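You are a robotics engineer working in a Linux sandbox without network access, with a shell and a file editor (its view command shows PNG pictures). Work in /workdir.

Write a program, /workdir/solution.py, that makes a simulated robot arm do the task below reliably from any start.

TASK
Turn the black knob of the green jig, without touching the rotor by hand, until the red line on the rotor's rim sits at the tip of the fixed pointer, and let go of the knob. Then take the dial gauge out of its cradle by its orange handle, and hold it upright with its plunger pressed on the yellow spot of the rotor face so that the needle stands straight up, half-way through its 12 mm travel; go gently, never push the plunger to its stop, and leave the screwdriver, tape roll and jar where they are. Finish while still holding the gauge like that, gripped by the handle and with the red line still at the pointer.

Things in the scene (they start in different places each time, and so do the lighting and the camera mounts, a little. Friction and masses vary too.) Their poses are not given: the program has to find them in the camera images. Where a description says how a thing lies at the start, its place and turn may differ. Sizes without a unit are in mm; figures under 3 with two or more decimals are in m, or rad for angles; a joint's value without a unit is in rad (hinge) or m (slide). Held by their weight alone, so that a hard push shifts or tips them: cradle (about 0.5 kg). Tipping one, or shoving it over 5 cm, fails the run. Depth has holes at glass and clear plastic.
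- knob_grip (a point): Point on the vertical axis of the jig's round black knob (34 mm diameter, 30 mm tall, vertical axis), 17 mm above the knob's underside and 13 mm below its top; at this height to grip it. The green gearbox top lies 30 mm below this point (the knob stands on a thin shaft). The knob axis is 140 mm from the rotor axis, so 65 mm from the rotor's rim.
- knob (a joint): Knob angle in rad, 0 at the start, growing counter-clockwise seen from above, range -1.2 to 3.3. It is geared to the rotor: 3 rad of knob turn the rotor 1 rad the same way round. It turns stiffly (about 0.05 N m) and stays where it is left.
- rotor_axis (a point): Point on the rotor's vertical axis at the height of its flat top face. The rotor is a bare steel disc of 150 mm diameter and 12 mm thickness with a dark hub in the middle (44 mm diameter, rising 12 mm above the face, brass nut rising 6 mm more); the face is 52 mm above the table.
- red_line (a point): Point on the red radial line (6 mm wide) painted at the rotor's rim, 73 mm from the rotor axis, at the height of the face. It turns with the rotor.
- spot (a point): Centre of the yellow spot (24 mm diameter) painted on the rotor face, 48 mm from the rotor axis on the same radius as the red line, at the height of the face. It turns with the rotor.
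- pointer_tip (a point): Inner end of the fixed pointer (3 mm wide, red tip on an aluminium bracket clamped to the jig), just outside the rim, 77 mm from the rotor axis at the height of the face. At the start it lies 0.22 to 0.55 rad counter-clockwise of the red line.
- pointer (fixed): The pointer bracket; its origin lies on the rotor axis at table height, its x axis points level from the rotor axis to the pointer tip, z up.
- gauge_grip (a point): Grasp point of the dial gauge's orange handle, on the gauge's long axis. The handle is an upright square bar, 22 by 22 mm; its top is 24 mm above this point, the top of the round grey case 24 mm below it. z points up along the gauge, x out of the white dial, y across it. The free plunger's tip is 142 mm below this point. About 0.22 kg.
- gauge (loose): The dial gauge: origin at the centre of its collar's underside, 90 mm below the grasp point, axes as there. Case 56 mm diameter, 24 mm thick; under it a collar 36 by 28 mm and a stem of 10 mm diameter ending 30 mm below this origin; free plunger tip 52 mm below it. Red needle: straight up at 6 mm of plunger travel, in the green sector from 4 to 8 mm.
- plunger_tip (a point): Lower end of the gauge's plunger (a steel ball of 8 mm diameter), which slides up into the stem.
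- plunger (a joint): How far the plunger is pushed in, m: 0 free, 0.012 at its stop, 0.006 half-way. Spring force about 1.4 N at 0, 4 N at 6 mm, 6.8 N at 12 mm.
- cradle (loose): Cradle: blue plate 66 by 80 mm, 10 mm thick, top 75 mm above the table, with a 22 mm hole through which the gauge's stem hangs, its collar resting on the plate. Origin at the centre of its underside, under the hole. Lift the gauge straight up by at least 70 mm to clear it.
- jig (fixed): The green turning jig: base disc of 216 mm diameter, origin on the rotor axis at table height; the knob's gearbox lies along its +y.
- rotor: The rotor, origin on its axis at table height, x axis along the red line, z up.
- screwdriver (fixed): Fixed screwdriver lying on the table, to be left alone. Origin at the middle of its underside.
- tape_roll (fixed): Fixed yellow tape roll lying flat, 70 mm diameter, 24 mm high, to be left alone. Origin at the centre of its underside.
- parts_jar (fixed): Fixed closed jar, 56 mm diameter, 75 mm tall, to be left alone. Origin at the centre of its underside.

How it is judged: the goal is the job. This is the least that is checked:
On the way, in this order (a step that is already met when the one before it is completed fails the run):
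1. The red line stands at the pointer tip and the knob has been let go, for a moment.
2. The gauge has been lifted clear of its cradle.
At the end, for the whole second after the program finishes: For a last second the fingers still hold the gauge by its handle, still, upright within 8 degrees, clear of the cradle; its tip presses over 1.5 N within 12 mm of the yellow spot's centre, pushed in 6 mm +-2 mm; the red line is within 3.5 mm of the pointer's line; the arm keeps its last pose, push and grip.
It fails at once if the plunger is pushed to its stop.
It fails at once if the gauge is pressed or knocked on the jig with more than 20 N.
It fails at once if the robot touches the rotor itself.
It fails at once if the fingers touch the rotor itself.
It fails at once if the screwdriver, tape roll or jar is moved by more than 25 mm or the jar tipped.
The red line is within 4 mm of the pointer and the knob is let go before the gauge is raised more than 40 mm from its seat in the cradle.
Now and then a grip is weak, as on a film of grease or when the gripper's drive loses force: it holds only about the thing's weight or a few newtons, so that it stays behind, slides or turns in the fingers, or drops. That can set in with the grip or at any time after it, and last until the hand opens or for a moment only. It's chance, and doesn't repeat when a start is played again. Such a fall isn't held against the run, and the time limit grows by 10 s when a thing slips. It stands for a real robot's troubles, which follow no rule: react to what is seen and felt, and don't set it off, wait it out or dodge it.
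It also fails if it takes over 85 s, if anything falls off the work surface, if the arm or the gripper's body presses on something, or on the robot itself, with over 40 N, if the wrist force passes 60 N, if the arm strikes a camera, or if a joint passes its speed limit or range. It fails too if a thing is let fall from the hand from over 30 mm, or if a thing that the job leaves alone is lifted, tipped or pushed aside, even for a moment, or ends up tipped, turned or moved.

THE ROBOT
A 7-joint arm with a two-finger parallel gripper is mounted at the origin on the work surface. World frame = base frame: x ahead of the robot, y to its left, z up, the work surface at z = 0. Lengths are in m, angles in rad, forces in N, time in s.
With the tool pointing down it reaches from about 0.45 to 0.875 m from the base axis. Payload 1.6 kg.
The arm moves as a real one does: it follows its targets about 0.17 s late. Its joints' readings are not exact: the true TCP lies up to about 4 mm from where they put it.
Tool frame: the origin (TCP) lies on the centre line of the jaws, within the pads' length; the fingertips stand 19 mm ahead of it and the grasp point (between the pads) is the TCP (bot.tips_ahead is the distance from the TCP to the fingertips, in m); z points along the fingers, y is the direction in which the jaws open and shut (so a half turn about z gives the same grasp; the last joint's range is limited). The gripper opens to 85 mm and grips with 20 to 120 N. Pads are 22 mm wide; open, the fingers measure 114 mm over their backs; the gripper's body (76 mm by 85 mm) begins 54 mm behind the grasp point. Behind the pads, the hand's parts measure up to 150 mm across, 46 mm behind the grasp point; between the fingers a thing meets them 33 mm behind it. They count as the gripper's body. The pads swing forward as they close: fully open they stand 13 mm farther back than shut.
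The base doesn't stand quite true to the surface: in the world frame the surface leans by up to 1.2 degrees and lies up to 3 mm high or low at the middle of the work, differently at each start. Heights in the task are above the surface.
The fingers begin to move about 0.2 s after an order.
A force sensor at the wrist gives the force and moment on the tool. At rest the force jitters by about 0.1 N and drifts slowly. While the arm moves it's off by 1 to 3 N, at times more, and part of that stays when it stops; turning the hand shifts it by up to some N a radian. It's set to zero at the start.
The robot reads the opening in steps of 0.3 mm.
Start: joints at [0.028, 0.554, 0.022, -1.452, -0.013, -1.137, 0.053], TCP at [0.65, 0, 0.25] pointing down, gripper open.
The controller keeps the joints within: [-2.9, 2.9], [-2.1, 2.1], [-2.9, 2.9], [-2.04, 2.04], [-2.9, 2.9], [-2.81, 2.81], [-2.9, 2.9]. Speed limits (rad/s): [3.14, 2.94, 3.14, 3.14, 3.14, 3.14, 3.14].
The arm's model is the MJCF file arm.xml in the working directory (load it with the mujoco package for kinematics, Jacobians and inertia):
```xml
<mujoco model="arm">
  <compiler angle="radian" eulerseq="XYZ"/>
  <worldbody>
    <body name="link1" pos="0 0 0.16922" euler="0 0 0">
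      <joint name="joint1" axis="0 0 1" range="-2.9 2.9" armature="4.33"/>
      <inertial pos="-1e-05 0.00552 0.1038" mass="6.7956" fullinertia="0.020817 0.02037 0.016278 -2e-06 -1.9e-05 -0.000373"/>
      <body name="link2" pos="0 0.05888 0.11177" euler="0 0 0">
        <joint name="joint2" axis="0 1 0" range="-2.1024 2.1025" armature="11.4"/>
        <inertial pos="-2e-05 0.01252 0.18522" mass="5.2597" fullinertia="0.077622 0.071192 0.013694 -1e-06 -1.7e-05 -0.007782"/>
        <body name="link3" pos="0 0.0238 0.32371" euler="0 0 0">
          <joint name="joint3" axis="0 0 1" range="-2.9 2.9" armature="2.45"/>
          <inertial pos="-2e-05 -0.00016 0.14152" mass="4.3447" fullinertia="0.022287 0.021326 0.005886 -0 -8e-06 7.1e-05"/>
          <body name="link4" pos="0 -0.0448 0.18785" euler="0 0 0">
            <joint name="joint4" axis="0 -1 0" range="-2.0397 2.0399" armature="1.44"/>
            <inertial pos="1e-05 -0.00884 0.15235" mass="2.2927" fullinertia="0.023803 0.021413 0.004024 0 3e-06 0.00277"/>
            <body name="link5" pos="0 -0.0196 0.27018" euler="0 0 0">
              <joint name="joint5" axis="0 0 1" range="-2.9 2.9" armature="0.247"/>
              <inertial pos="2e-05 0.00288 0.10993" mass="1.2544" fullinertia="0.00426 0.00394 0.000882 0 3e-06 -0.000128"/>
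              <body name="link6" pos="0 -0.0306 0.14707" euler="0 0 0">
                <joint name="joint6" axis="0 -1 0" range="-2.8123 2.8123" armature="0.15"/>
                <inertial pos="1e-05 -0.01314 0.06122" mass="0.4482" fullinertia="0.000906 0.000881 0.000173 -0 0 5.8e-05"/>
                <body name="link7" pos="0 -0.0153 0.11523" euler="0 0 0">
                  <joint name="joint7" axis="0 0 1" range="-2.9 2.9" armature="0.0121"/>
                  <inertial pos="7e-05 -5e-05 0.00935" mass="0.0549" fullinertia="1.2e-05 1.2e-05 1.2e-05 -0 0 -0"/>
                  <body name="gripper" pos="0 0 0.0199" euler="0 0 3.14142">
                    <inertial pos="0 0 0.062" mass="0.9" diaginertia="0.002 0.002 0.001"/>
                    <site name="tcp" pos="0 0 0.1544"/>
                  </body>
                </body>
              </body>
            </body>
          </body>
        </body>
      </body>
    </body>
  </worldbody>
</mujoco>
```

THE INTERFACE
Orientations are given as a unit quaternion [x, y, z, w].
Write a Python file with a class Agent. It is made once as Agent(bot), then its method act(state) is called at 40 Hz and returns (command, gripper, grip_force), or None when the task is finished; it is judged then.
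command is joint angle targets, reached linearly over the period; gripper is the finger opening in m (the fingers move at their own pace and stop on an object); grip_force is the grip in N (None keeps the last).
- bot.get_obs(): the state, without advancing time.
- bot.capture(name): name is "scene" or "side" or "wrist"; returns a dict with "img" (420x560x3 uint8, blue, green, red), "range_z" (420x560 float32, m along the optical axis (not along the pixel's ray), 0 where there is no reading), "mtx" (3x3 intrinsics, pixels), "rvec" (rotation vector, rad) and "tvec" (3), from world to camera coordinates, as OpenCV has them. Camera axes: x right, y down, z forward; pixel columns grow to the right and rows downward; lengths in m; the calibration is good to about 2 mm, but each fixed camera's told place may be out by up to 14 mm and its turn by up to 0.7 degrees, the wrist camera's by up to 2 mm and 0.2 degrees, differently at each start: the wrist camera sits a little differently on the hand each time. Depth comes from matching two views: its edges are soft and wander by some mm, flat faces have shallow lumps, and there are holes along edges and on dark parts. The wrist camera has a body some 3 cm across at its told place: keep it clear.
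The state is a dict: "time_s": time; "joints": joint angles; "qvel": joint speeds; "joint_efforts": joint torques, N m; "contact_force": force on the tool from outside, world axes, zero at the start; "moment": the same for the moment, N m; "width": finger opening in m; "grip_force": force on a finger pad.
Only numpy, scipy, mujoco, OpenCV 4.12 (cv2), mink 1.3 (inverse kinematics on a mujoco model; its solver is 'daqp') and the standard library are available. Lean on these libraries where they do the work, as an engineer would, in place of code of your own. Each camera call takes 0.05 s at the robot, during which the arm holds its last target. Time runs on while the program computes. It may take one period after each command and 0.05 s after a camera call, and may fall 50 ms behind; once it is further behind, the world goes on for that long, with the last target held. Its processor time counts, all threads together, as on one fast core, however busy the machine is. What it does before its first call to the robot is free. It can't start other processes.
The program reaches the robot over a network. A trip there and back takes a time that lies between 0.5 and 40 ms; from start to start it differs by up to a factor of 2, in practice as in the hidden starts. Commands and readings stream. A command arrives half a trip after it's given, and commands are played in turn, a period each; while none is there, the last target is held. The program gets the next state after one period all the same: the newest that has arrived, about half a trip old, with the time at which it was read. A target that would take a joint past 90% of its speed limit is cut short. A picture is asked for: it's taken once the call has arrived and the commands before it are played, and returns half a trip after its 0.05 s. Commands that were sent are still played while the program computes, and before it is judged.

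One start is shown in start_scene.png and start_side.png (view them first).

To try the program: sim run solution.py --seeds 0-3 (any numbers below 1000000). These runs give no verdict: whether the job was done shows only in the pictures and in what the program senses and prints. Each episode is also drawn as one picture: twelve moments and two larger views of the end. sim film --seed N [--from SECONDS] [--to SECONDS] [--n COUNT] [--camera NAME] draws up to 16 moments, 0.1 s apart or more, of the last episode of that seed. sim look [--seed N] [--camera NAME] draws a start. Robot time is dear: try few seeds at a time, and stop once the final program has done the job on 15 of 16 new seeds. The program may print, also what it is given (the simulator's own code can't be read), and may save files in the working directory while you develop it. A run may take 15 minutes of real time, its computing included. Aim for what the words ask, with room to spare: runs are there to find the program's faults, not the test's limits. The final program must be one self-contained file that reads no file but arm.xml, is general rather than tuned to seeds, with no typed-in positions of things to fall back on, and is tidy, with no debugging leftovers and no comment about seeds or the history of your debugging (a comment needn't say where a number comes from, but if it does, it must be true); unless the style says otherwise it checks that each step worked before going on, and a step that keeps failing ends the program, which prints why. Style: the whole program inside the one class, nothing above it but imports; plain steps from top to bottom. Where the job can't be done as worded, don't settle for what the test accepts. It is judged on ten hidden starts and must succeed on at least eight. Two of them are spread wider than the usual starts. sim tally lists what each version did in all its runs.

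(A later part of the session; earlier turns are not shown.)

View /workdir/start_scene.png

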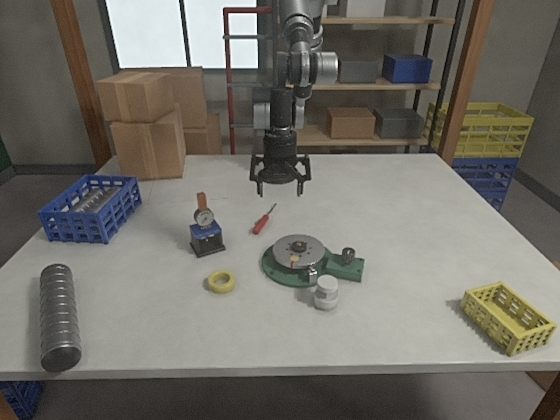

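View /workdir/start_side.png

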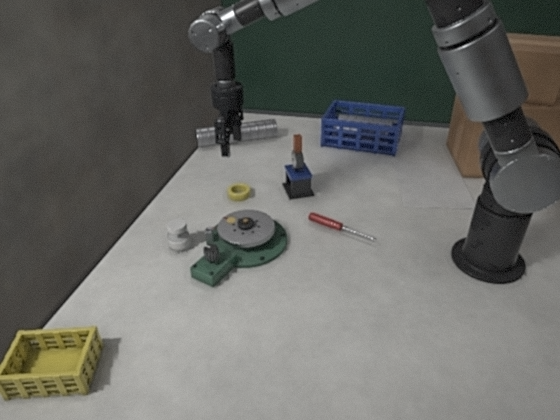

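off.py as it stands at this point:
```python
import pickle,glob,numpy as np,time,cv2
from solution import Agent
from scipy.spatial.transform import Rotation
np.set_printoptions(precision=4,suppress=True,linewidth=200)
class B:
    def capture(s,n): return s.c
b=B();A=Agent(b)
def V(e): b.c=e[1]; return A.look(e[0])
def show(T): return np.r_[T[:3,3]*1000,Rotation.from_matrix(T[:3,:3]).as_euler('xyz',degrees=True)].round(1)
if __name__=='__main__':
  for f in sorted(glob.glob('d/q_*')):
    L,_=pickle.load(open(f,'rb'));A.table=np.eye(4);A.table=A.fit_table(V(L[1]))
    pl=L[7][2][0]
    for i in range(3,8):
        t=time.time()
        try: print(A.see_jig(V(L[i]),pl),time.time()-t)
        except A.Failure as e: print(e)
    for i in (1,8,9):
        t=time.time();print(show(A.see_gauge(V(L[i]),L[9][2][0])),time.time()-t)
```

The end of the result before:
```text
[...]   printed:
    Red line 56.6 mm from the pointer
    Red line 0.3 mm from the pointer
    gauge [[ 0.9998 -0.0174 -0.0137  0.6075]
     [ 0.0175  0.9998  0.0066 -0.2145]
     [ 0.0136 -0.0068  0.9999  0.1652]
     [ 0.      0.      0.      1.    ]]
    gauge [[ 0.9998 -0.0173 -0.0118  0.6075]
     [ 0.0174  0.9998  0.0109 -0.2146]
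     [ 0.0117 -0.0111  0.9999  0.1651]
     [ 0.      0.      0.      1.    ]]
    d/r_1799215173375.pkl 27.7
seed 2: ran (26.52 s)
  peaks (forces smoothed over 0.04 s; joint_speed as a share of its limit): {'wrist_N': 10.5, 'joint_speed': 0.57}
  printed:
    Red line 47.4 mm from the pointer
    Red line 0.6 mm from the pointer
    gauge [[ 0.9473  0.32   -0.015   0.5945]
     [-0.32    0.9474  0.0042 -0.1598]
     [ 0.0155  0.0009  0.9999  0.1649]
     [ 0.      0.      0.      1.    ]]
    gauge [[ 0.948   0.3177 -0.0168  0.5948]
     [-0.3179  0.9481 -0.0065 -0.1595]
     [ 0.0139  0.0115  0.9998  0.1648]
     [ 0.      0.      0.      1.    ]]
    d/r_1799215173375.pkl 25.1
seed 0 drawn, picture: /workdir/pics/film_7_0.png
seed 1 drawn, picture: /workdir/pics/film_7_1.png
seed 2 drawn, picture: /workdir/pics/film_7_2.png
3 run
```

```bash
cd /workdir; sed -i "s|self.name='d/r_%d.pkl'%(_tm.time()\*1000)|self.name='d/r_%s.pkl'%__import__('os').urandom(3).hex()|" tail.txt; ls -la d; cat > tr.py <<'E'
from off import *
import sys
L,T,A.table=pickle.load(open(sys.argv[1],'rb'))
t0,t1,k=map(float,sys.argv[2:5])
for st,tg,op in T[::int(k)]:
    if t0<st['time_s']<t1: print('%.2f'%st['time_s'],show(A.tool_pose(st['joints']))[[0,1,2,5]],(tg[:3,3]*1e3).round(1),st['contact_force'].round(2),st['moment'].round(3),'w%.1f'%(st['width']*1e3),op,'%.1f'%st['grip_force'])
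E
python tr.py d/r_1799215173375.pkl 4 30 6;python -c "
from off import *
L,T,A.table=pickle.load(open('d/r_1799215173375.pkl','rb'))
W=[e for e in L if e[0]=='wrist']
z=[cv2.resize(e[1]['img'][160:300,210:350],None,fx=3,fy=3,interpolation=cv2.INTER_CUBIC) for e in W[-8:]]
cv2.imwrite('d/m.png',np.vstack([np.hstack([W[4][1]['img'],W[-6][1]['img'],W[-2][1]['img']]),np.hstack(z[:4]),np.hstack(z[4:])]))
"
```

View /workdir/d/m.png

View /workdir/pics/film_7_1.png

```text
total 73428
drwxr-xr-x 2 agent agent     4096 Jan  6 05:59 .
drwxr-xr-x 4 agent agent     4096 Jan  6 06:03 ..
-rw-r--r-- 1 agent agent  1644845 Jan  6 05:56 m.png
-rw-r--r-- 1 agent agent  4940890 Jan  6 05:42 p_1799214177613.pkl
-rw-r--r-- 1 agent agent 16678109 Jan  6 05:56 q_1799214968463.pkl
-rw-r--r-- 1 agent agent 16701083 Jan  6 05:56 q_1799214968907.pkl
-rw-r--r-- 1 agent agent 35207507 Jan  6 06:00 r_1799215173375.pkl
4.01 [414.  270.8 122.3 -31.2] [414.8 271.2 122.1] [-1.81  0.18 -0.4 ] [ 0.023 -0.003 -0.029] w60.1 0.06 0.0
4.16 [414.9 271.8 122.2 -31.5] [414.8 271.2 122.1] [-1.3  -0.23 -0.16] [ 0.006 -0.018 -0.016] w60.1 0.06 0.0
4.31 [414.9 271.3 122.2 -31.7] [414.8 271.2 122.1] [-1.35 -0.42 -0.24] [ 0.007  0.023 -0.026] w60.1 0.06 0.0
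4.46 [414.9 271.1 122.2 -31.7] [414.8 271.2 122.1] [-1.72 -0.4  -0.14] [ 0.01   0.001 -0.036] w60.1 0.06 0.0
4.61 [414.9 271.1 122.2 -31.7] [414.8 271.2 122.1] [-1.65 -0.26 -0.43] [ 0.009  0.005 -0.015] w60.1 0.06 0.0
4.81 [414.8 271.2 122.1 -31.7] [414.8 271.3 118.6] [-1.66 -0.26 -0.16] [ 0.009  0.007 -0.018] w60.1 0.06 0.0
4.96 [415.3 271.7 120.2 -31.7] [414.6 271.8 103. ] [-1.86 -1.    0.37] [-0.007  0.014 -0.003] w60.1 0.06 0.0
5.11 [415.3 272.1 107.1 -31.7] [414.4 272.5  81.8] [-1.23 -0.17  0.75] [ 0.004  0.01  -0.021] w60.1 0.06 0.0
5.26 [414.5 272.   86.1 -31.7] [414.3 272.9  68.2] [-1.47  0.33 -1.29] [-0.013 -0.015 -0.016] w60.1 0.06 0.0
5.41 [413.9 271.9  70.4 -31.7] [414.3 273.   66. ] [-1.74 -0.84 -0.81] [-0.002 -0.004 -0.035] w60.1 0.06 0.0
5.56 [414.3 272.4  66.3 -31.7] [414.3 273.   66. ] [-0.97 -0.38 -0.01] [-0.012 -0.007 -0.029] w60.1 0.06 0.0
5.71 [414.6 272.8  66.2 -31.7] [414.3 273.   66. ] [-1.65 -0.39 -0.  ] [ 0.003  0.002 -0.028] w60.1 0.0 0.0
5.86 [414.5 272.9  66.2 -31.7] [414.3 273.   66. ] [-1.57 -0.5   0.05] [-0.007  0.002 -0.022] w60.1 0.0 0.0
6.01 [414.4 273.   66.1 -31.7] [414.3 273.   66. ] [-1.76 -0.36 -0.01] [-0.014 -0.001 -0.03 ] w46.9 0.0 0.0
6.16 [413.3 271.4  66.2 -31.6] [414.3 272.9  66. ] [-4.39 -6.15 12.31] [-1.165  0.627 -0.027] w33.2 0.0 39.0
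6.31 [413.3 271.4  66.3 -31.6] [414.3 272.8  66. ] [-4.69 -5.73 11.81] [-1.024  0.622 -0.013] w33.2 0.0 38.8
6.46 [413.3 271.3  66.2 -31.6] [414.2 272.7  66. ] [-4.98 -5.55 12.74] [-1.004  0.609 -0.021] w33.2 0.0 38.9
6.61 [413.3 271.3  66.2 -31.5] [414.2 272.6  66. ] [-4.65 -5.48 13.7 ] [-1.003  0.595 -0.056] w33.2 0.0 39.0
6.76 [413.3 271.3  66.2 -30.8] [414.2 272.5  66. ] [-3.97 -5.53 13.13] [-0.975  0.542 -0.047] w33.2 0.0 38.9
6.91 [413.3 271.3  66.2 -28.6] [414.2 272.4  66. ] [-3.5  -5.64 12.44] [-1.022  0.456 -0.033] w33.2 0.0 38.8
7.06 [413.3 271.3  66.2 -24.8] [414.2 272.3  66. ] [-2.91 -5.77 12.34] [-1.006  0.453 -0.068] w33.2 0.0 38.8
7.21 [413.3 271.2  66.2 -18.9] [414.2 272.2  66. ] [-3.38 -5.51 12.44] [-1.009  0.462 -0.065] w33.2 0.0 38.8
7.36 [413.3 271.2  66.2 -11. ] [414.2 272.1  66. ] [-3.55 -5.44 13.19] [-1.013  0.447 -0.07 ] w33.2 0.0 38.8
7.51 [413.3 271.1  66.3  -1.4] [414.2 272.1  66. ] [-2.3  -5.55 13.06] [-1.022  0.397 -0.041] w33.2 0.0 38.8
7.66 [413.3 271.   66.2   9.7] [414.2 272.   66. ] [-2.06 -5.84 12.99] [-1.147  0.322 -0.049] w33.2 0.0 38.8
7.81 [413.3 270.9  66.2  21.9] [414.2 271.9  66. ] [-0.58 -5.44 13.56] [-1.385  0.127 -0.031] w33.2 0.0 38.8
7.96 [413.4 270.8  66.2  34.5] [414.2 271.8  66. ] [ 1.57 -6.22 13.12] [-1.648 -0.068 -0.037] w33.2 0.0 38.8
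8.11 [413.5 270.7  66.3  47.1] [414.2 271.7  66. ] [ 0.85 -5.41 12.1 ] [-1.525 -0.072 -0.002] w33.2 0.0 38.7
8.26 [413.6 270.7  66.3  59. ] [414.2 271.6  66. ] [ 0.14 -5.01 10.87] [-1.407 -0.09  -0.016] w33.2 0.0 38.6
8.41 [413.7 270.7  66.3  69.9] [414.2 271.5  66. ] [ 1.02 -3.64 10.41] [-1.327 -0.097  0.004] w33.2 0.0 38.7
8.56 [413.8 270.6  66.3  79.2] [414.2 271.5  66. ] [ 0.08 -2.78  9.5 ] [-1.255 -0.119 -0.02 ] w33.2 0.0 38.7
8.71 [413.8 270.7  66.3  86.7] [414.2 271.5  66. ] [ 0.32 -2.86  9.06] [-1.187 -0.165 -0.024] w33.2 0.0 38.8
8.86 [413.9 270.7  66.3  92.1] [414.2 271.5  66. ] [ 0.08 -2.8   9.51] [-1.172 -0.195 -0.015] w33.2 0.0 38.8
9.01 [413.9 270.7  66.3  95.6] [414.2 271.5  66. ] [-0.38 -1.39  8.13] [-0.998 -0.111 -0.032] w33.2 0.0 38.8
9.16 [413.9 270.6  66.3  97.4] [414.2 271.5  66. ] [-0.64 -0.39  8.97] [-0.772 -0.042 -0.02 ] w33.2 0.0 38.8
9.31 [413.9 270.6  66.3  97.9] [414.2 271.5  66. ] [-1.09  1.6   8.46] [-0.526  0.032 -0.028] w33.2 0.0 38.8
9.46 [413.9 270.6  66.3  98.1] [414.2 271.5  66. ] [-0.49  1.52  6.23] [-0.506 -0.061 -0.057] w33.2 0.0 39.0
9.61 [413.9 270.6  66.3  98.1] [414.2 271.5  66. ] [-0.15  1.75  4.97] [-0.495 -0.15  -0.028] w33.2 0.06 39.2
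9.76 [413.9 271.1  66.2  98. ] [414.2 271.5  66. ] [0.51 4.96 0.66] [ 0.045 -0.019  0.012] w38.9 0.06 0.0
9.91 [413.7 271.9  65.9  98.1] [414.2 271.5  66.5] [-0.05  4.6  -0.01] [ 0.039 -0.008  0.02 ] w59.5 0.06 0.0
10.06 [414.  271.7  66.2  98. ] [414.2 271.5  84.7] [ 0.58  4.84 -0.44] [ 0.028 -0.01   0.007] w60.1 0.06 0.0
10.21 [413.  270.9  79.1  98. ] [414.2 271.5 115.4] [ 0.61  4.01 -0.34] [ 0.021 -0.001 -0.007] w60.1 0.06 0.0
10.36 [414.3 272.1 107.7  98. ] [414.2 271.5 125. ] [1.34 4.53 0.85] [ 0.011 -0.008 -0.004] w60.1 0.06 0.0
10.51 [414.8 272.5 123.4  98. ] [414.4 270.5 125.1] [1.16 4.64 0.55] [ 0.018 -0.017 -0.003] w60.1 0.085 0.0
10.66 [413.8 271.6 124.3  97.4] [415.5 264.6 125.8] [ 0.27  4.71 -0.11] [0.014 0.013 0.007] w69.2 0.085 0.0
10.81 [415.2 267.  124.8  94.4] [417.9 251.7 127.2] [ 0.17  5.38 -0.44] [ 0.048 -0.008  0.021] w84.9 0.085 0.0
10.96 [417.1 255.3 126.1  87.8] [421.5 232.6 129.3] [0.76 5.   1.4 ] [0.053 0.001 0.022] w84.9 0.085 0.0
11.11 [420.6 237.5 128.1  77.5] [425.8 209.3 131.8] [0.67 3.75 0.36] [ 0.028 -0.011  0.025] w84.9 0.085 0.0
11.26 [425.1 215.5 130.9  64.4] [430.4 185.2 134.5] [1.94 3.78 0.59] [ 0.023 -0.02   0.016] w84.9 0.085 0.0
11.41 [430.  191.4 133.4  50.4] [434.4 163.6 136.9] [ 1.97  2.72 -1.61] [ 0.013 -0.014  0.022] w84.9 0.085 0.0
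11.56 [434.1 169.4 135.8  37.4] [437.4 147.4 138.6] [0.9  1.3  0.06] [ 0.005 -0.001  0.033] w84.9 0.085 0.0
11.71 [437.3 152.  137.7  27.2] [439.2 138.1 139.7] [ 1.05  0.18 -0.37] [-0.002 -0.009  0.028] w84.9 0.085 0.0
11.86 [439.4 141.  138.9  20.8] [439.7 135.1 140. ] [0.55 0.82 0.42] [-0.029 -0.021  0.019] w84.9 0.085 0.0
12.01 [440.  136.5 139.4  18. ] [439.8 135.  140. ] [ 1.39  0.22 -0.08] [ 0.001 -0.005 -0.001] w84.9 0.085 0.0
12.16 [439.9 135.5 139.8  17.3] [439.8 135.  140. ] [ 1.02  0.86 -0.02] [ 0.017 -0.004  0.008] w84.9 0.085 0.0
12.36 [439.8 135.2 140.   17.1] [439.8 135.  141.9] [0.85 0.96 0.1 ] [-0.007 -0.018  0.004] w84.9 0.085 0.0
12.51 [439.2 134.  141.9  16.8] [439.8 135.  173. ] [0.67 1.06 0.3 ] [-0.001 -0.041  0.014] w84.9 0.085 0.0
12.66 [437.2 134.2 164.7  17. ] [439.8 135.  227. ] [ 0.61  0.59 -0.44] [ 0.011 -0.003  0.007] w84.9 0.085 0.0
12.81 [439.1 135.  213.7  17. ] [439.8 135.  258.1] [0.92 1.16 0.36] [-0.01  -0.012  0.012] w84.9 0.085 0.0
12.96 [440.1 135.  250.9  17. ] [439.8 134.8 260. ] [1.36 1.33 2.16] [ 0.01  -0.013  0.007] w84.9 0.085 0.0
13.11 [439.4 134.4 258.8  17. ] [441.9 130.6 260. ] [0.61 1.36 0.29] [ 0.012 -0.003  0.009] w84.9 0.085 0.0
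13.26 [441.  131.1 259.   16.8] [448.6 117.1 260. ] [ 1.03  1.87 -0.29] [0.029 0.    0.016] w84.9 0.085 0.0
13.41 [447.2 119.7 259.8  16.3] [460.9  92.2 260. ] [ 0.25  0.97 -0.5 ] [0.048 0.005 0.031] w84.9 0.085 0.0
13.56 [458.4  97.5 260.1  15.3] [478.8  56.3 260. ] [0.26 0.69 0.71] [ 0.03  -0.007  0.006] w84.9 0.085 0.0
13.71 [475.1  64.5 260.2  13.7] [500.8  11.8 260. ] [ 0.04  1.29 -0.51] [ 0.038 -0.008  0.018] w84.9 0.085 0.0
13.86 [496.3  22.3 260.4  11.6] [525.3 -37.6 260. ] [ 0.89  0.93 -1.42] [0.007 0.004 0.025] w84.9 0.085 0.0
14.01 [520.3 -25.7 260.4   9.2] [550.  -87.3 260. ] [ 1.01 -0.27 -0.19] [-0.003 -0.007  0.03 ] w84.9 0.085 0.0
14.16 [544.7 -75.4 260.2   6.8] [ 572.6 -132.9  260. ] [0.99 1.14 1.48] [-0.008 -0.017  0.014] w84.9 0.085 0.0
14.31 [ 567.4 -122.2  259.8    4.5] [ 591.2 -170.5  260. ] [ 0.56 -0.13  0.2 ] [-0.025 -0.019  0.013] w84.9 0.085 0.0
14.46 [ 586.5 -161.9  259.3    2.6] [ 604.6 -197.3  260. ] [ 0.1   1.36 -0.6 ] [-0.035 -0.006  0.002] w84.9 0.085 0.0
14.61 [ 600.7 -191.6  258.8    1.2] [ 612.1 -212.6  260. ] [0.81 0.12 0.01] [-0.031 -0.015  0.012] w84.9 0.085 0.0
14.76 [ 609.4 -209.6  258.7    0.3] [ 614.8 -218.1  260. ] [ 0.62  0.15 -0.3 ] [-0.021 -0.03   0.016] w84.9 0.085 0.0
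14.91 [ 613.5 -216.6  259.4    0.1] [ 615.  -218.5  260. ] [-0.06  0.19  0.24] [-0.027 -0.019  0.021] w84.9 0.085 0.0
15.06 [ 614.7 -217.7  260.3    0. ] [ 615.  -218.5  260. ] [ 0.2   0.21 -0.15] [-0.025 -0.011 -0.004] w84.9 0.085 0.0
15.26 [ 615.1 -218.   260.4    0. ] [ 614.9 -218.4  259.4] [ 0.12  0.05 -0.3 ] [-0.008 -0.002  0.01 ] w84.9 0.085 0.0
15.41 [ 615.2 -218.2  259.8    0.1] [ 611.3 -216.5  242.6] [ 0.35 -0.    0.79] [ 0.001 -0.004  0.004] w84.9 0.085 0.0
15.56 [ 612.5 -217.4  246.8    0.4] [ 607.6 -214.6  225.7] [ 0.19 -0.28  0.4 ] [-0.007 -0.012 -0.004] w84.9 0.085 0.0
15.71 [ 607.6 -215.8  229.2    0.8] [ 607.5 -214.5  225.2] [-0.57  0.26 -1.13] [-0.005 -0.003 -0.009] w84.9 0.085 0.0
15.86 [ 607.2 -215.6  225.4    0.9] [ 607.5 -214.5  225.2] [-0.33  0.34 -0.22] [-0.006 -0.008 -0.003] w84.9 0.085 0.0
16.06 [ 607.5 -214.9  224.9    1. ] [ 607.5 -214.5  224.3] [-0.22 -0.09 -0.15] [-0.003 -0.011  0.016] w84.9 0.05 0.0
16.21 [ 607.7 -214.8  224.3    1. ] [ 607.5 -214.6  210.1] [-0.34 -0.01  0.43] [-0.019 -0.006  0.017] w84.9 0.05 0.0
16.36 [ 608.1 -214.7  214.1    1. ] [ 607.5 -214.6  184.2] [-0.16  0.43  0.74] [ 0.008 -0.009  0.021] w65.8 0.05 0.0
16.51 [ 607.5 -214.4  189.8    1. ] [ 607.5 -214.6  167. ] [-0.66 -0.45 -0.76] [-0.002 -0.027 -0.021] w50.1 0.05 0.0
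16.66 [ 606.9 -214.1  170.     1. ] [ 607.5 -214.6  165.1] [-0.16 -0.02 -0.57] [-0.003 -0.024 -0.003] w50.1 0.05 0.0
16.81 [ 607.4 -214.3  165.5    1. ] [ 607.5 -214.6  165.1] [-0.03  0.21  0.04] [ 0.008 -0.015 -0.005] w50.1 0.05 0.0
16.96 [ 607.7 -214.4  165.3    1. ] [ 607.5 -214.6  165.1] [ 0.22  0.14 -0.01] [-0.014 -0.01   0.002] w50.1 0.0 0.0
17.11 [ 607.7 -214.3  165.1    1. ] [ 607.5 -214.6  165.1] [0.01 0.14 0.16] [-0.014 -0.006  0.001] w50.1 0.0 0.0
17.26 [ 607.6 -214.3  165.1    1. ] [ 607.5 -214.6  165.1] [-0.07  0.11 -0.08] [-0.018 -0.015 -0.002] w32.9 0.0 0.0
17.41 [ 607.7 -214.5  165.1    1.1] [ 607.5 -214.6  165.1] [0.26 0.06 0.58] [-0.01  -0.05  -0.003] w21.4 0.0 61.8
17.56 [ 607.7 -214.5  165.1    1.1] [ 607.5 -214.6  165.1] [ 0.49  0.51 -0.32] [-0.047  0.008  0.003] w21.4 0.0 62.2
17.77 [ 607.5 -214.4  165.     1. ] [ 607.5 -214.6  168.6] [ 0.16  0.35 -0.72] [ 0.005 -0.03  -0.   ] w21.7 0.0 14.8
17.92 [ 606.4 -214.1  166.6    1. ] [ 607.5 -214.6  185.5] [ 0.4   0.45 -2.31] [-0.011  0.002  0.011] w21.7 0.0 14.7
18.07 [ 606.7 -214.3  181.     1. ] [ 607.5 -214.6  212.3] [ 0.67  1.14 -1.11] [ 0.046 -0.005  0.01 ] w21.7 0.0 10.6
18.22 [ 607.5 -214.7  206.8    1. ] [ 607.5 -214.6  236.9] [ 0.41  0.16 -0.66] [0.019 0.011 0.017] w21.2 0.0 13.5
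18.37 [ 608.  -215.   232.4    1. ] [ 607.5 -214.6  248.9] [0.64 0.01 0.05] [-0.004 -0.005  0.002] w0.6 0.0 0.0
18.52 [ 607.9 -215.   246.8    1. ] [ 607.5 -214.6  250.1] [0.12 0.52 0.86] [ 0.011 -0.002  0.001] w0.0 0.0 0.0
18.67 [ 607.4 -214.9  249.4    1. ] [ 607.5 -214.6  250.1] [ 0.52  0.   -0.11] [-0.005  0.004 -0.   ] w0.0 0.0 0.0
18.87 [ 607.4 -214.5  249.7    1. ] [ 607.5 -214.6  250.1] [ 0.56 -0.08 -0.05] [ 0.001 -0.003 -0.003] w0.0 0.0 0.0
19.02 [ 607.4 -214.5  249.7    1. ] [ 606.5 -211.6  250. ] [ 0.48 -0.15 -0.23] [ 0.002  0.006 -0.002] w0.0 0.0 0.0
19.17 [ 606.5 -213.5  250.     0.9] [ 602.6 -200.3  249.9] [-0.03 -0.91  0.21] [-0.028 -0.019  0.005] w0.0 0.0 0.0
19.32 [ 602.9 -203.6  249.5    0.8] [ 595.  -177.7  249.5] [ 0.7  -0.69 -0.  ] [-0.034 -0.03   0.012] w0.0 0.0 0.0
19.47 [ 596.4 -182.3  249.3    0.9] [ 583.5 -143.6  249. ] [ 0.01 -0.71 -0.07] [-0.03  -0.012  0.002] w0.0 0.0 0.0
19.62 [ 586.1 -150.3  249.2    1. ] [568.7 -99.8 248.3] [-0.51 -0.34  0.3 ] [-0.025 -0.008 -0.002] w0.0 0.0 0.0
19.77 [ 572.3 -108.8  248.9    1. ] [551.7 -49.4 247.6] [ 1.3  -1.15 -0.03] [-0.013 -0.018  0.011] w0.0 0.0 0.0
19.92 [556.  -60.1 248.5   1. ] [533.8   3.6 246.8] [ 0.13 -0.62  0.34] [ 0.004 -0.016  0.007] w0.0 0.0 0.0
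20.07 [538.4  -8.1 248.    1. ] [516.5  54.7 246. ] [-1.13 -0.34  0.63] [-0.001  0.001  0.007] w0.0 0.0 0.0
20.22 [521.   43.1 247.4   1. ] [501.2  99.9 245.3] [-0.53  1.54  0.35] [0.023 0.011 0.017] w0.0 0.0 0.0
20.37 [505.2  89.6 246.7   1.1] [489.1 135.8 244.8] [0.39 0.01 0.52] [ 0.028 -0.004  0.002] w0.0 0.0 0.0
20.52 [492.1 127.5 246.    1.1] [480.8 160.3 244.4] [0.24 0.94 0.81] [ 0.042 -0.004  0.004] w0.0 0.0 0.0
20.67 [482.6 154.6 245.4   1.2] [476.4 173.4 244.2] [-0.34  0.57  0.22] [0.037 0.002 0.003] w0.0 0.0 0.0
20.82 [477.3 170.2 245.2   1.1] [475.  177.5 244.1] [ 0.05  0.27 -0.37] [0.041 0.007 0.01 ] w0.0 0.0 0.0
20.97 [475.3 176.2 245.    1.1] [475.  177.6 244.1] [0.31 0.38 0.06] [ 0.009 -0.004 -0.003] w0.0 0.0 0.0
21.12 [474.8 177.3 244.3   1. ] [475.  177.6 244.1] [ 0.33 -0.05 -0.09] [ 0.012 -0.001 -0.005] w0.0 0.0 0.0
21.32 [474.7 177.5 243.9   1. ] [475.  177.6 243.3] [ 0.26 -0.11  0.13] [-0.013 -0.01  -0.007] w0.0 0.0 0.0
21.47 [475.4 177.7 243.4   1. ] [475.  177.6 230.5] [0.2  0.06 0.59] [ 0.011 -0.014  0.011] w0.0 0.0 0.0
21.62 [475.9 178.  233.7   1. ] [475.  177.6 209.6] [-0.5  -0.2   0.37] [-0.01   0.013  0.002] w0.0 0.0 0.0
21.77 [475.  177.7 213.9   1. ] [475.  177.6 199.4] [ 0.54 -0.07  0.02] [ 0.001 -0.028  0.017] w0.0 0.0 0.0
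21.92 [474.5 177.5 200.9   1. ] [475.  177.6 199.1] [-0.52  0.04 -0.32] [0.019 0.006 0.003] w0.0 0.0 0.0
22.07 [475.  177.7 199.3   1. ] [475.  177.6 199.1] [ 0.53  0.16 -0.14] [-0.004 -0.004  0.01 ] w0.0 0.0 0.0
22.27 [475.1 177.7 199.1   1. ] [475.  177.6 199.1] [ 0.37  0.02 -0.19] [ 0.001 -0.015  0.001] w0.0 0.0 0.0
22.42 [475.  177.7 199.    1. ] [475.  177.6 198.7] [ 0.09  0.18 -0.02] [-0.003 -0.014  0.005] w0.0 0.0 0.0
22.57 [475.  177.7 198.9   1. ] [475.  177.6 197.6] [ 0.15  0.26 -0.02] [-0.002 -0.003  0.021] w0.0 0.0 0.0
22.72 [475.1 177.7 198.5   1. ] [475.  177.6 196.1] [0.04 0.17 0.08] [-0.008  0.004  0.002] w0.0 0.0 0.0
22.87 [475.1 177.7 196.9   1. ] [475.  177.6 194.4] [0.55 0.32 0.27] [-0.012 -0.032  0.004] w0.0 0.0 0.0
23.02 [475.  177.6 194.9   1. ] [475.  177.6 193.1] [0.18 0.74 0.26] [ 0.004 -0.009  0.009] w0.0 0.0 0.0
23.17 [475.  177.6 193.4   1. ] [475.  177.6 192.3] [0.3  0.27 0.21] [-0.011 -0.007  0.   ] w0.0 0.0 0.0
23.32 [475.  177.6 192.5   1. ] [475.  177.6 192.1] [0.2  0.24 0.19] [-0.013 -0.017 -0.002] w0.0 0.0 0.0
23.47 [475.  177.7 192.2   1. ] [475.  177.6 192.1] [0.3  0.31 0.33] [ 0.007 -0.031  0.023] w0.0 0.0 0.0
23.62 [475.  177.7 192.2   1. ] [475.  177.6 192.1] [0.34 0.32 0.3 ] [-0.009 -0.004  0.007] w0.0 0.0 0.0
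23.77 [475.  177.7 192.2   1. ] [475.  177.6 192.1] [0.47 0.4  0.22] [-0.001 -0.007 -0.003] w0.0 0.0 0.0
23.92 [475.  177.7 192.2   1. ] [475.  177.6 192.1] [0.3  0.27 0.19] [ 0.002 -0.027  0.005] w0.0 0.0 0.0
24.07 [474.9 177.8 192.2   1. ] [475.  177.6 192.1] [0.38 0.37 0.06] [-0.    -0.022 -0.014] w0.0 0.0 0.0
24.32 [474.9 177.8 192.1   1. ] [475.  177.6 191.4] [0.17 0.02 0.02] [ 0.003 -0.003  0.021] w0.0 0.0 0.0
24.47 [474.9 177.8 191.5   1. ] [475.  177.6 190.2] [0.08 0.23 0.09] [-0.002 -0.011 -0.003] w0.0 0.0 0.0
24.62 [474.9 177.8 190.4   1. ] [475.  177.6 190.1] [ 0.33  0.36 -0.2 ] [ 0.001 -0.014  0.013] w0.0 0.0 0.0
24.77 [474.9 177.8 190.1   1. ] [475.  177.6 190.1] [0.44 0.34 0.12] [-0.    -0.016  0.006] w0.0 0.0 0.0
24.92 [474.9 177.8 190.1   1. ] [475.  177.6 190.1] [0.29 0.47 0.16] [-0.014 -0.008  0.007] w0.0 0.0 0.0
25.07 [474.9 177.8 190.1   1. ] [475.  177.6 190.1] [0.39 0.25 0.06] [ 0.003 -0.018  0.003] w0.0 0.0 0.0
25.22 [474.9 177.8 190.1   1. ] [475.  177.6 190.1] [ 0.38  0.5  -0.01] [-0.021 -0.018  0.014] w0.0 0.0 0.0
25.48 [474.9 177.8 190.1   1. ] [475.  177.6 189.8] [0.44 0.55 0.11] [-0.001 -0.01   0.005] w0.0 0.0 0.0
25.62 [475.  177.9 190.    1. ] [475.  177.6 188.5] [0.46 0.26 0.03] [ 0.    -0.012  0.017] w0.0 0.0 0.0
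25.77 [474.9 177.8 188.9   1. ] [475.  177.6 188.1] [0.43 0.51 0.2 ] [ 0.013 -0.011  0.006] w0.0 0.0 0.0
25.93 [474.9 177.8 188.2   1. ] [475.  177.6 188.1] [0.58 0.64 0.03] [-0.004  0.003  0.011] w0.0 0.0 0.0
26.07 [474.9 177.8 188.1   1. ] [475.  177.6 188.1] [0.49 0.38 0.1 ] [ 0.014 -0.008  0.008] w0.0 0.0 0.0
26.23 [474.9 177.8 188.1   1. ] [475.  177.6 188.1] [0.3  0.41 0.05] [ 0.004 -0.02  -0.004] w0.0 0.0 0.0
26.38 [474.9 177.8 188.1   1. ] [475.  177.6 188.1] [ 0.46  0.42 -0.06] [ 0.005 -0.022  0.008] w0.0 0.0 0.0
26.62 [474.9 177.8 188.1   1. ] [475.  177.6 188. ] [0.32 0.47 0.06] [-0.015 -0.001  0.006] w0.0 0.0 0.0
26.77 [474.9 177.8 188.1   1. ] [475.  177.6 186.9] [0.28 0.27 0.14] [-0.012 -0.004  0.019] w0.0 0.0 0.0
26.93 [474.9 177.8 187.2   1. ] [475.  177.6 186.1] [0.33 0.31 0.4 ] [ 0.001  0.016 -0.007] w0.0 0.0 0.0
27.07 [474.9 177.7 186.3   1. ] [475.  177.6 186.1] [ 0.37  0.49 -0.15] [ 0.01  -0.013  0.015] w0.0 0.0 0.0
27.23 [475.  177.7 186.1   1. ] [475.  177.6 186.1] [ 0.41  0.02 -0.18] [ 0.006 -0.013  0.   ] w0.0 0.0 0.0
27.38 [475.  177.7 186.1   1. ] [475.  177.6 186.1] [ 0.23  0.15 -0.17] [0.01  0.004 0.005] w0.0 0.0 0.0
27.52 [475.  177.5 186.1   1. ] [475.  177.6 186.1] [ 0.05  0.13 -0.2 ] [ 0.001 -0.013  0.005] w0.0 0.0 0.0
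27.68 [475.  177.5 186.1   1. ] [475.  177.6 186.1] [ 0.32  0.08 -0.25] [ 0.004 -0.005  0.007] w0.0 0.0 0.0
```

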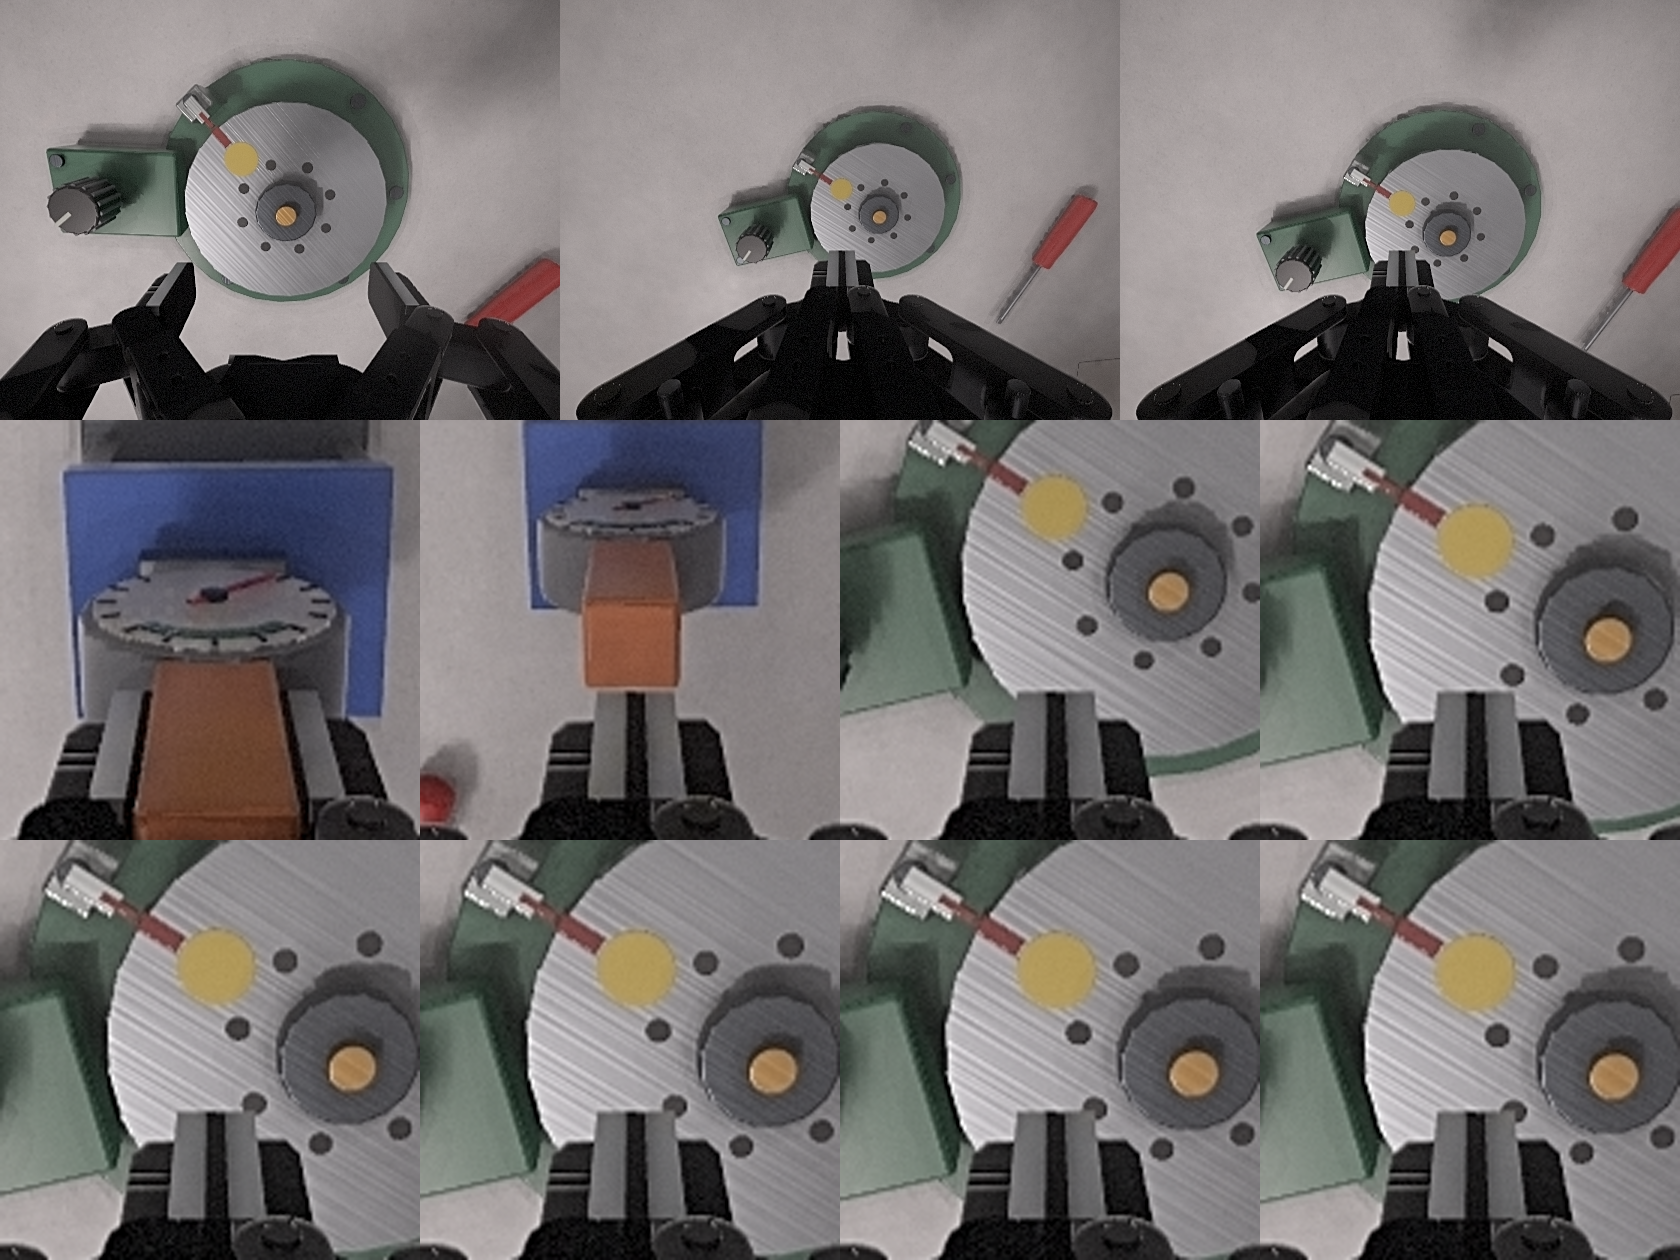

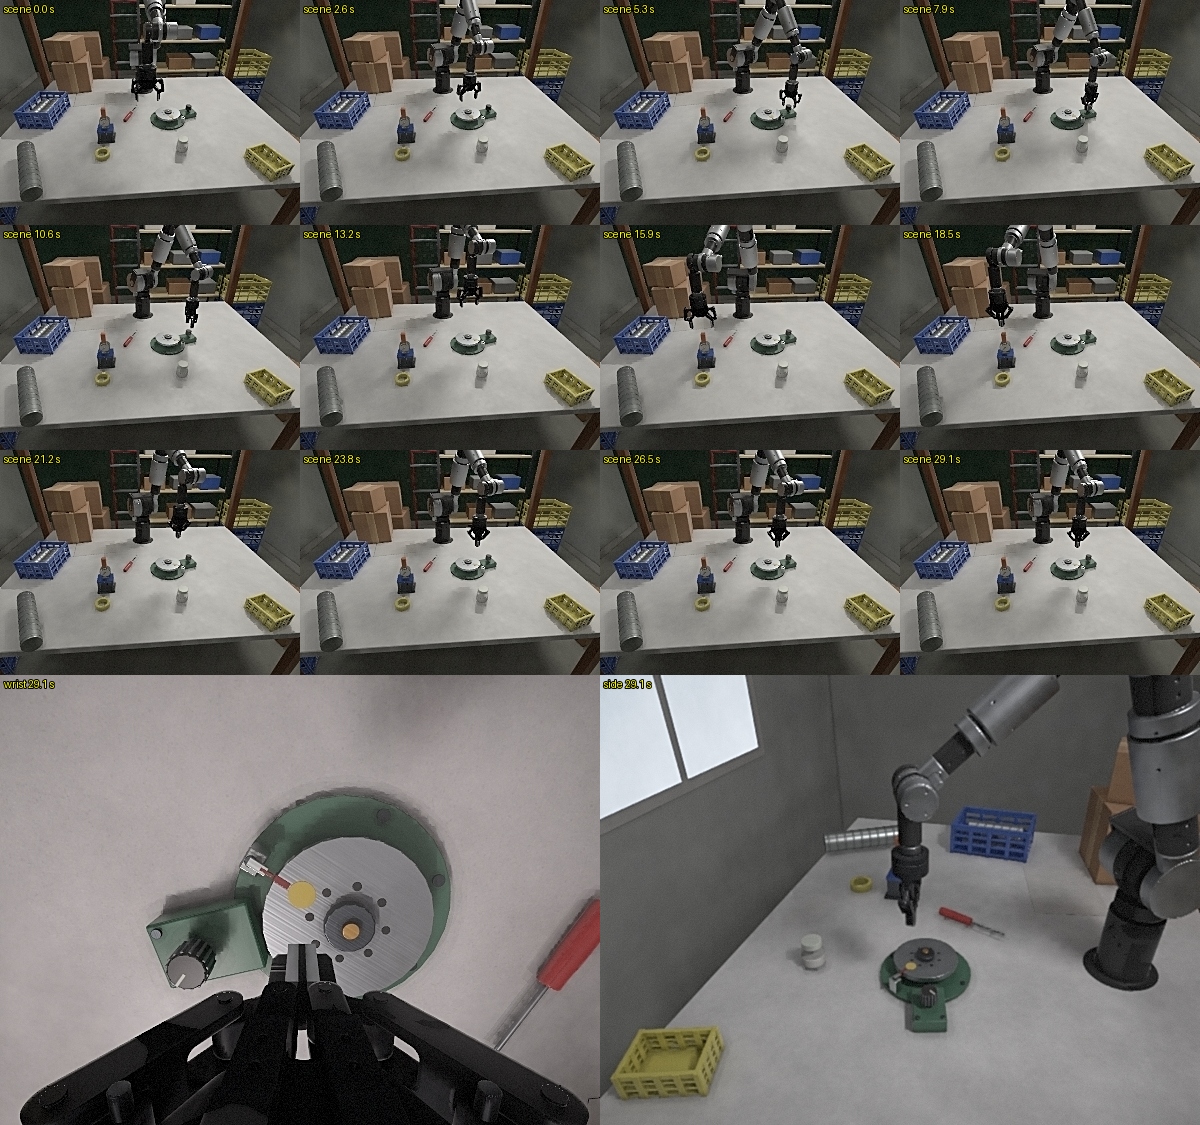

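```bash
cd /workdir; python -c "
import cv2,numpy as np
cv2.imwrite('d/m.png',np.vstack([cv2.imread(f'pics/film_7_{i}.png')[450:] for i in (0,2)]))"
```

View /workdir/d/m.png

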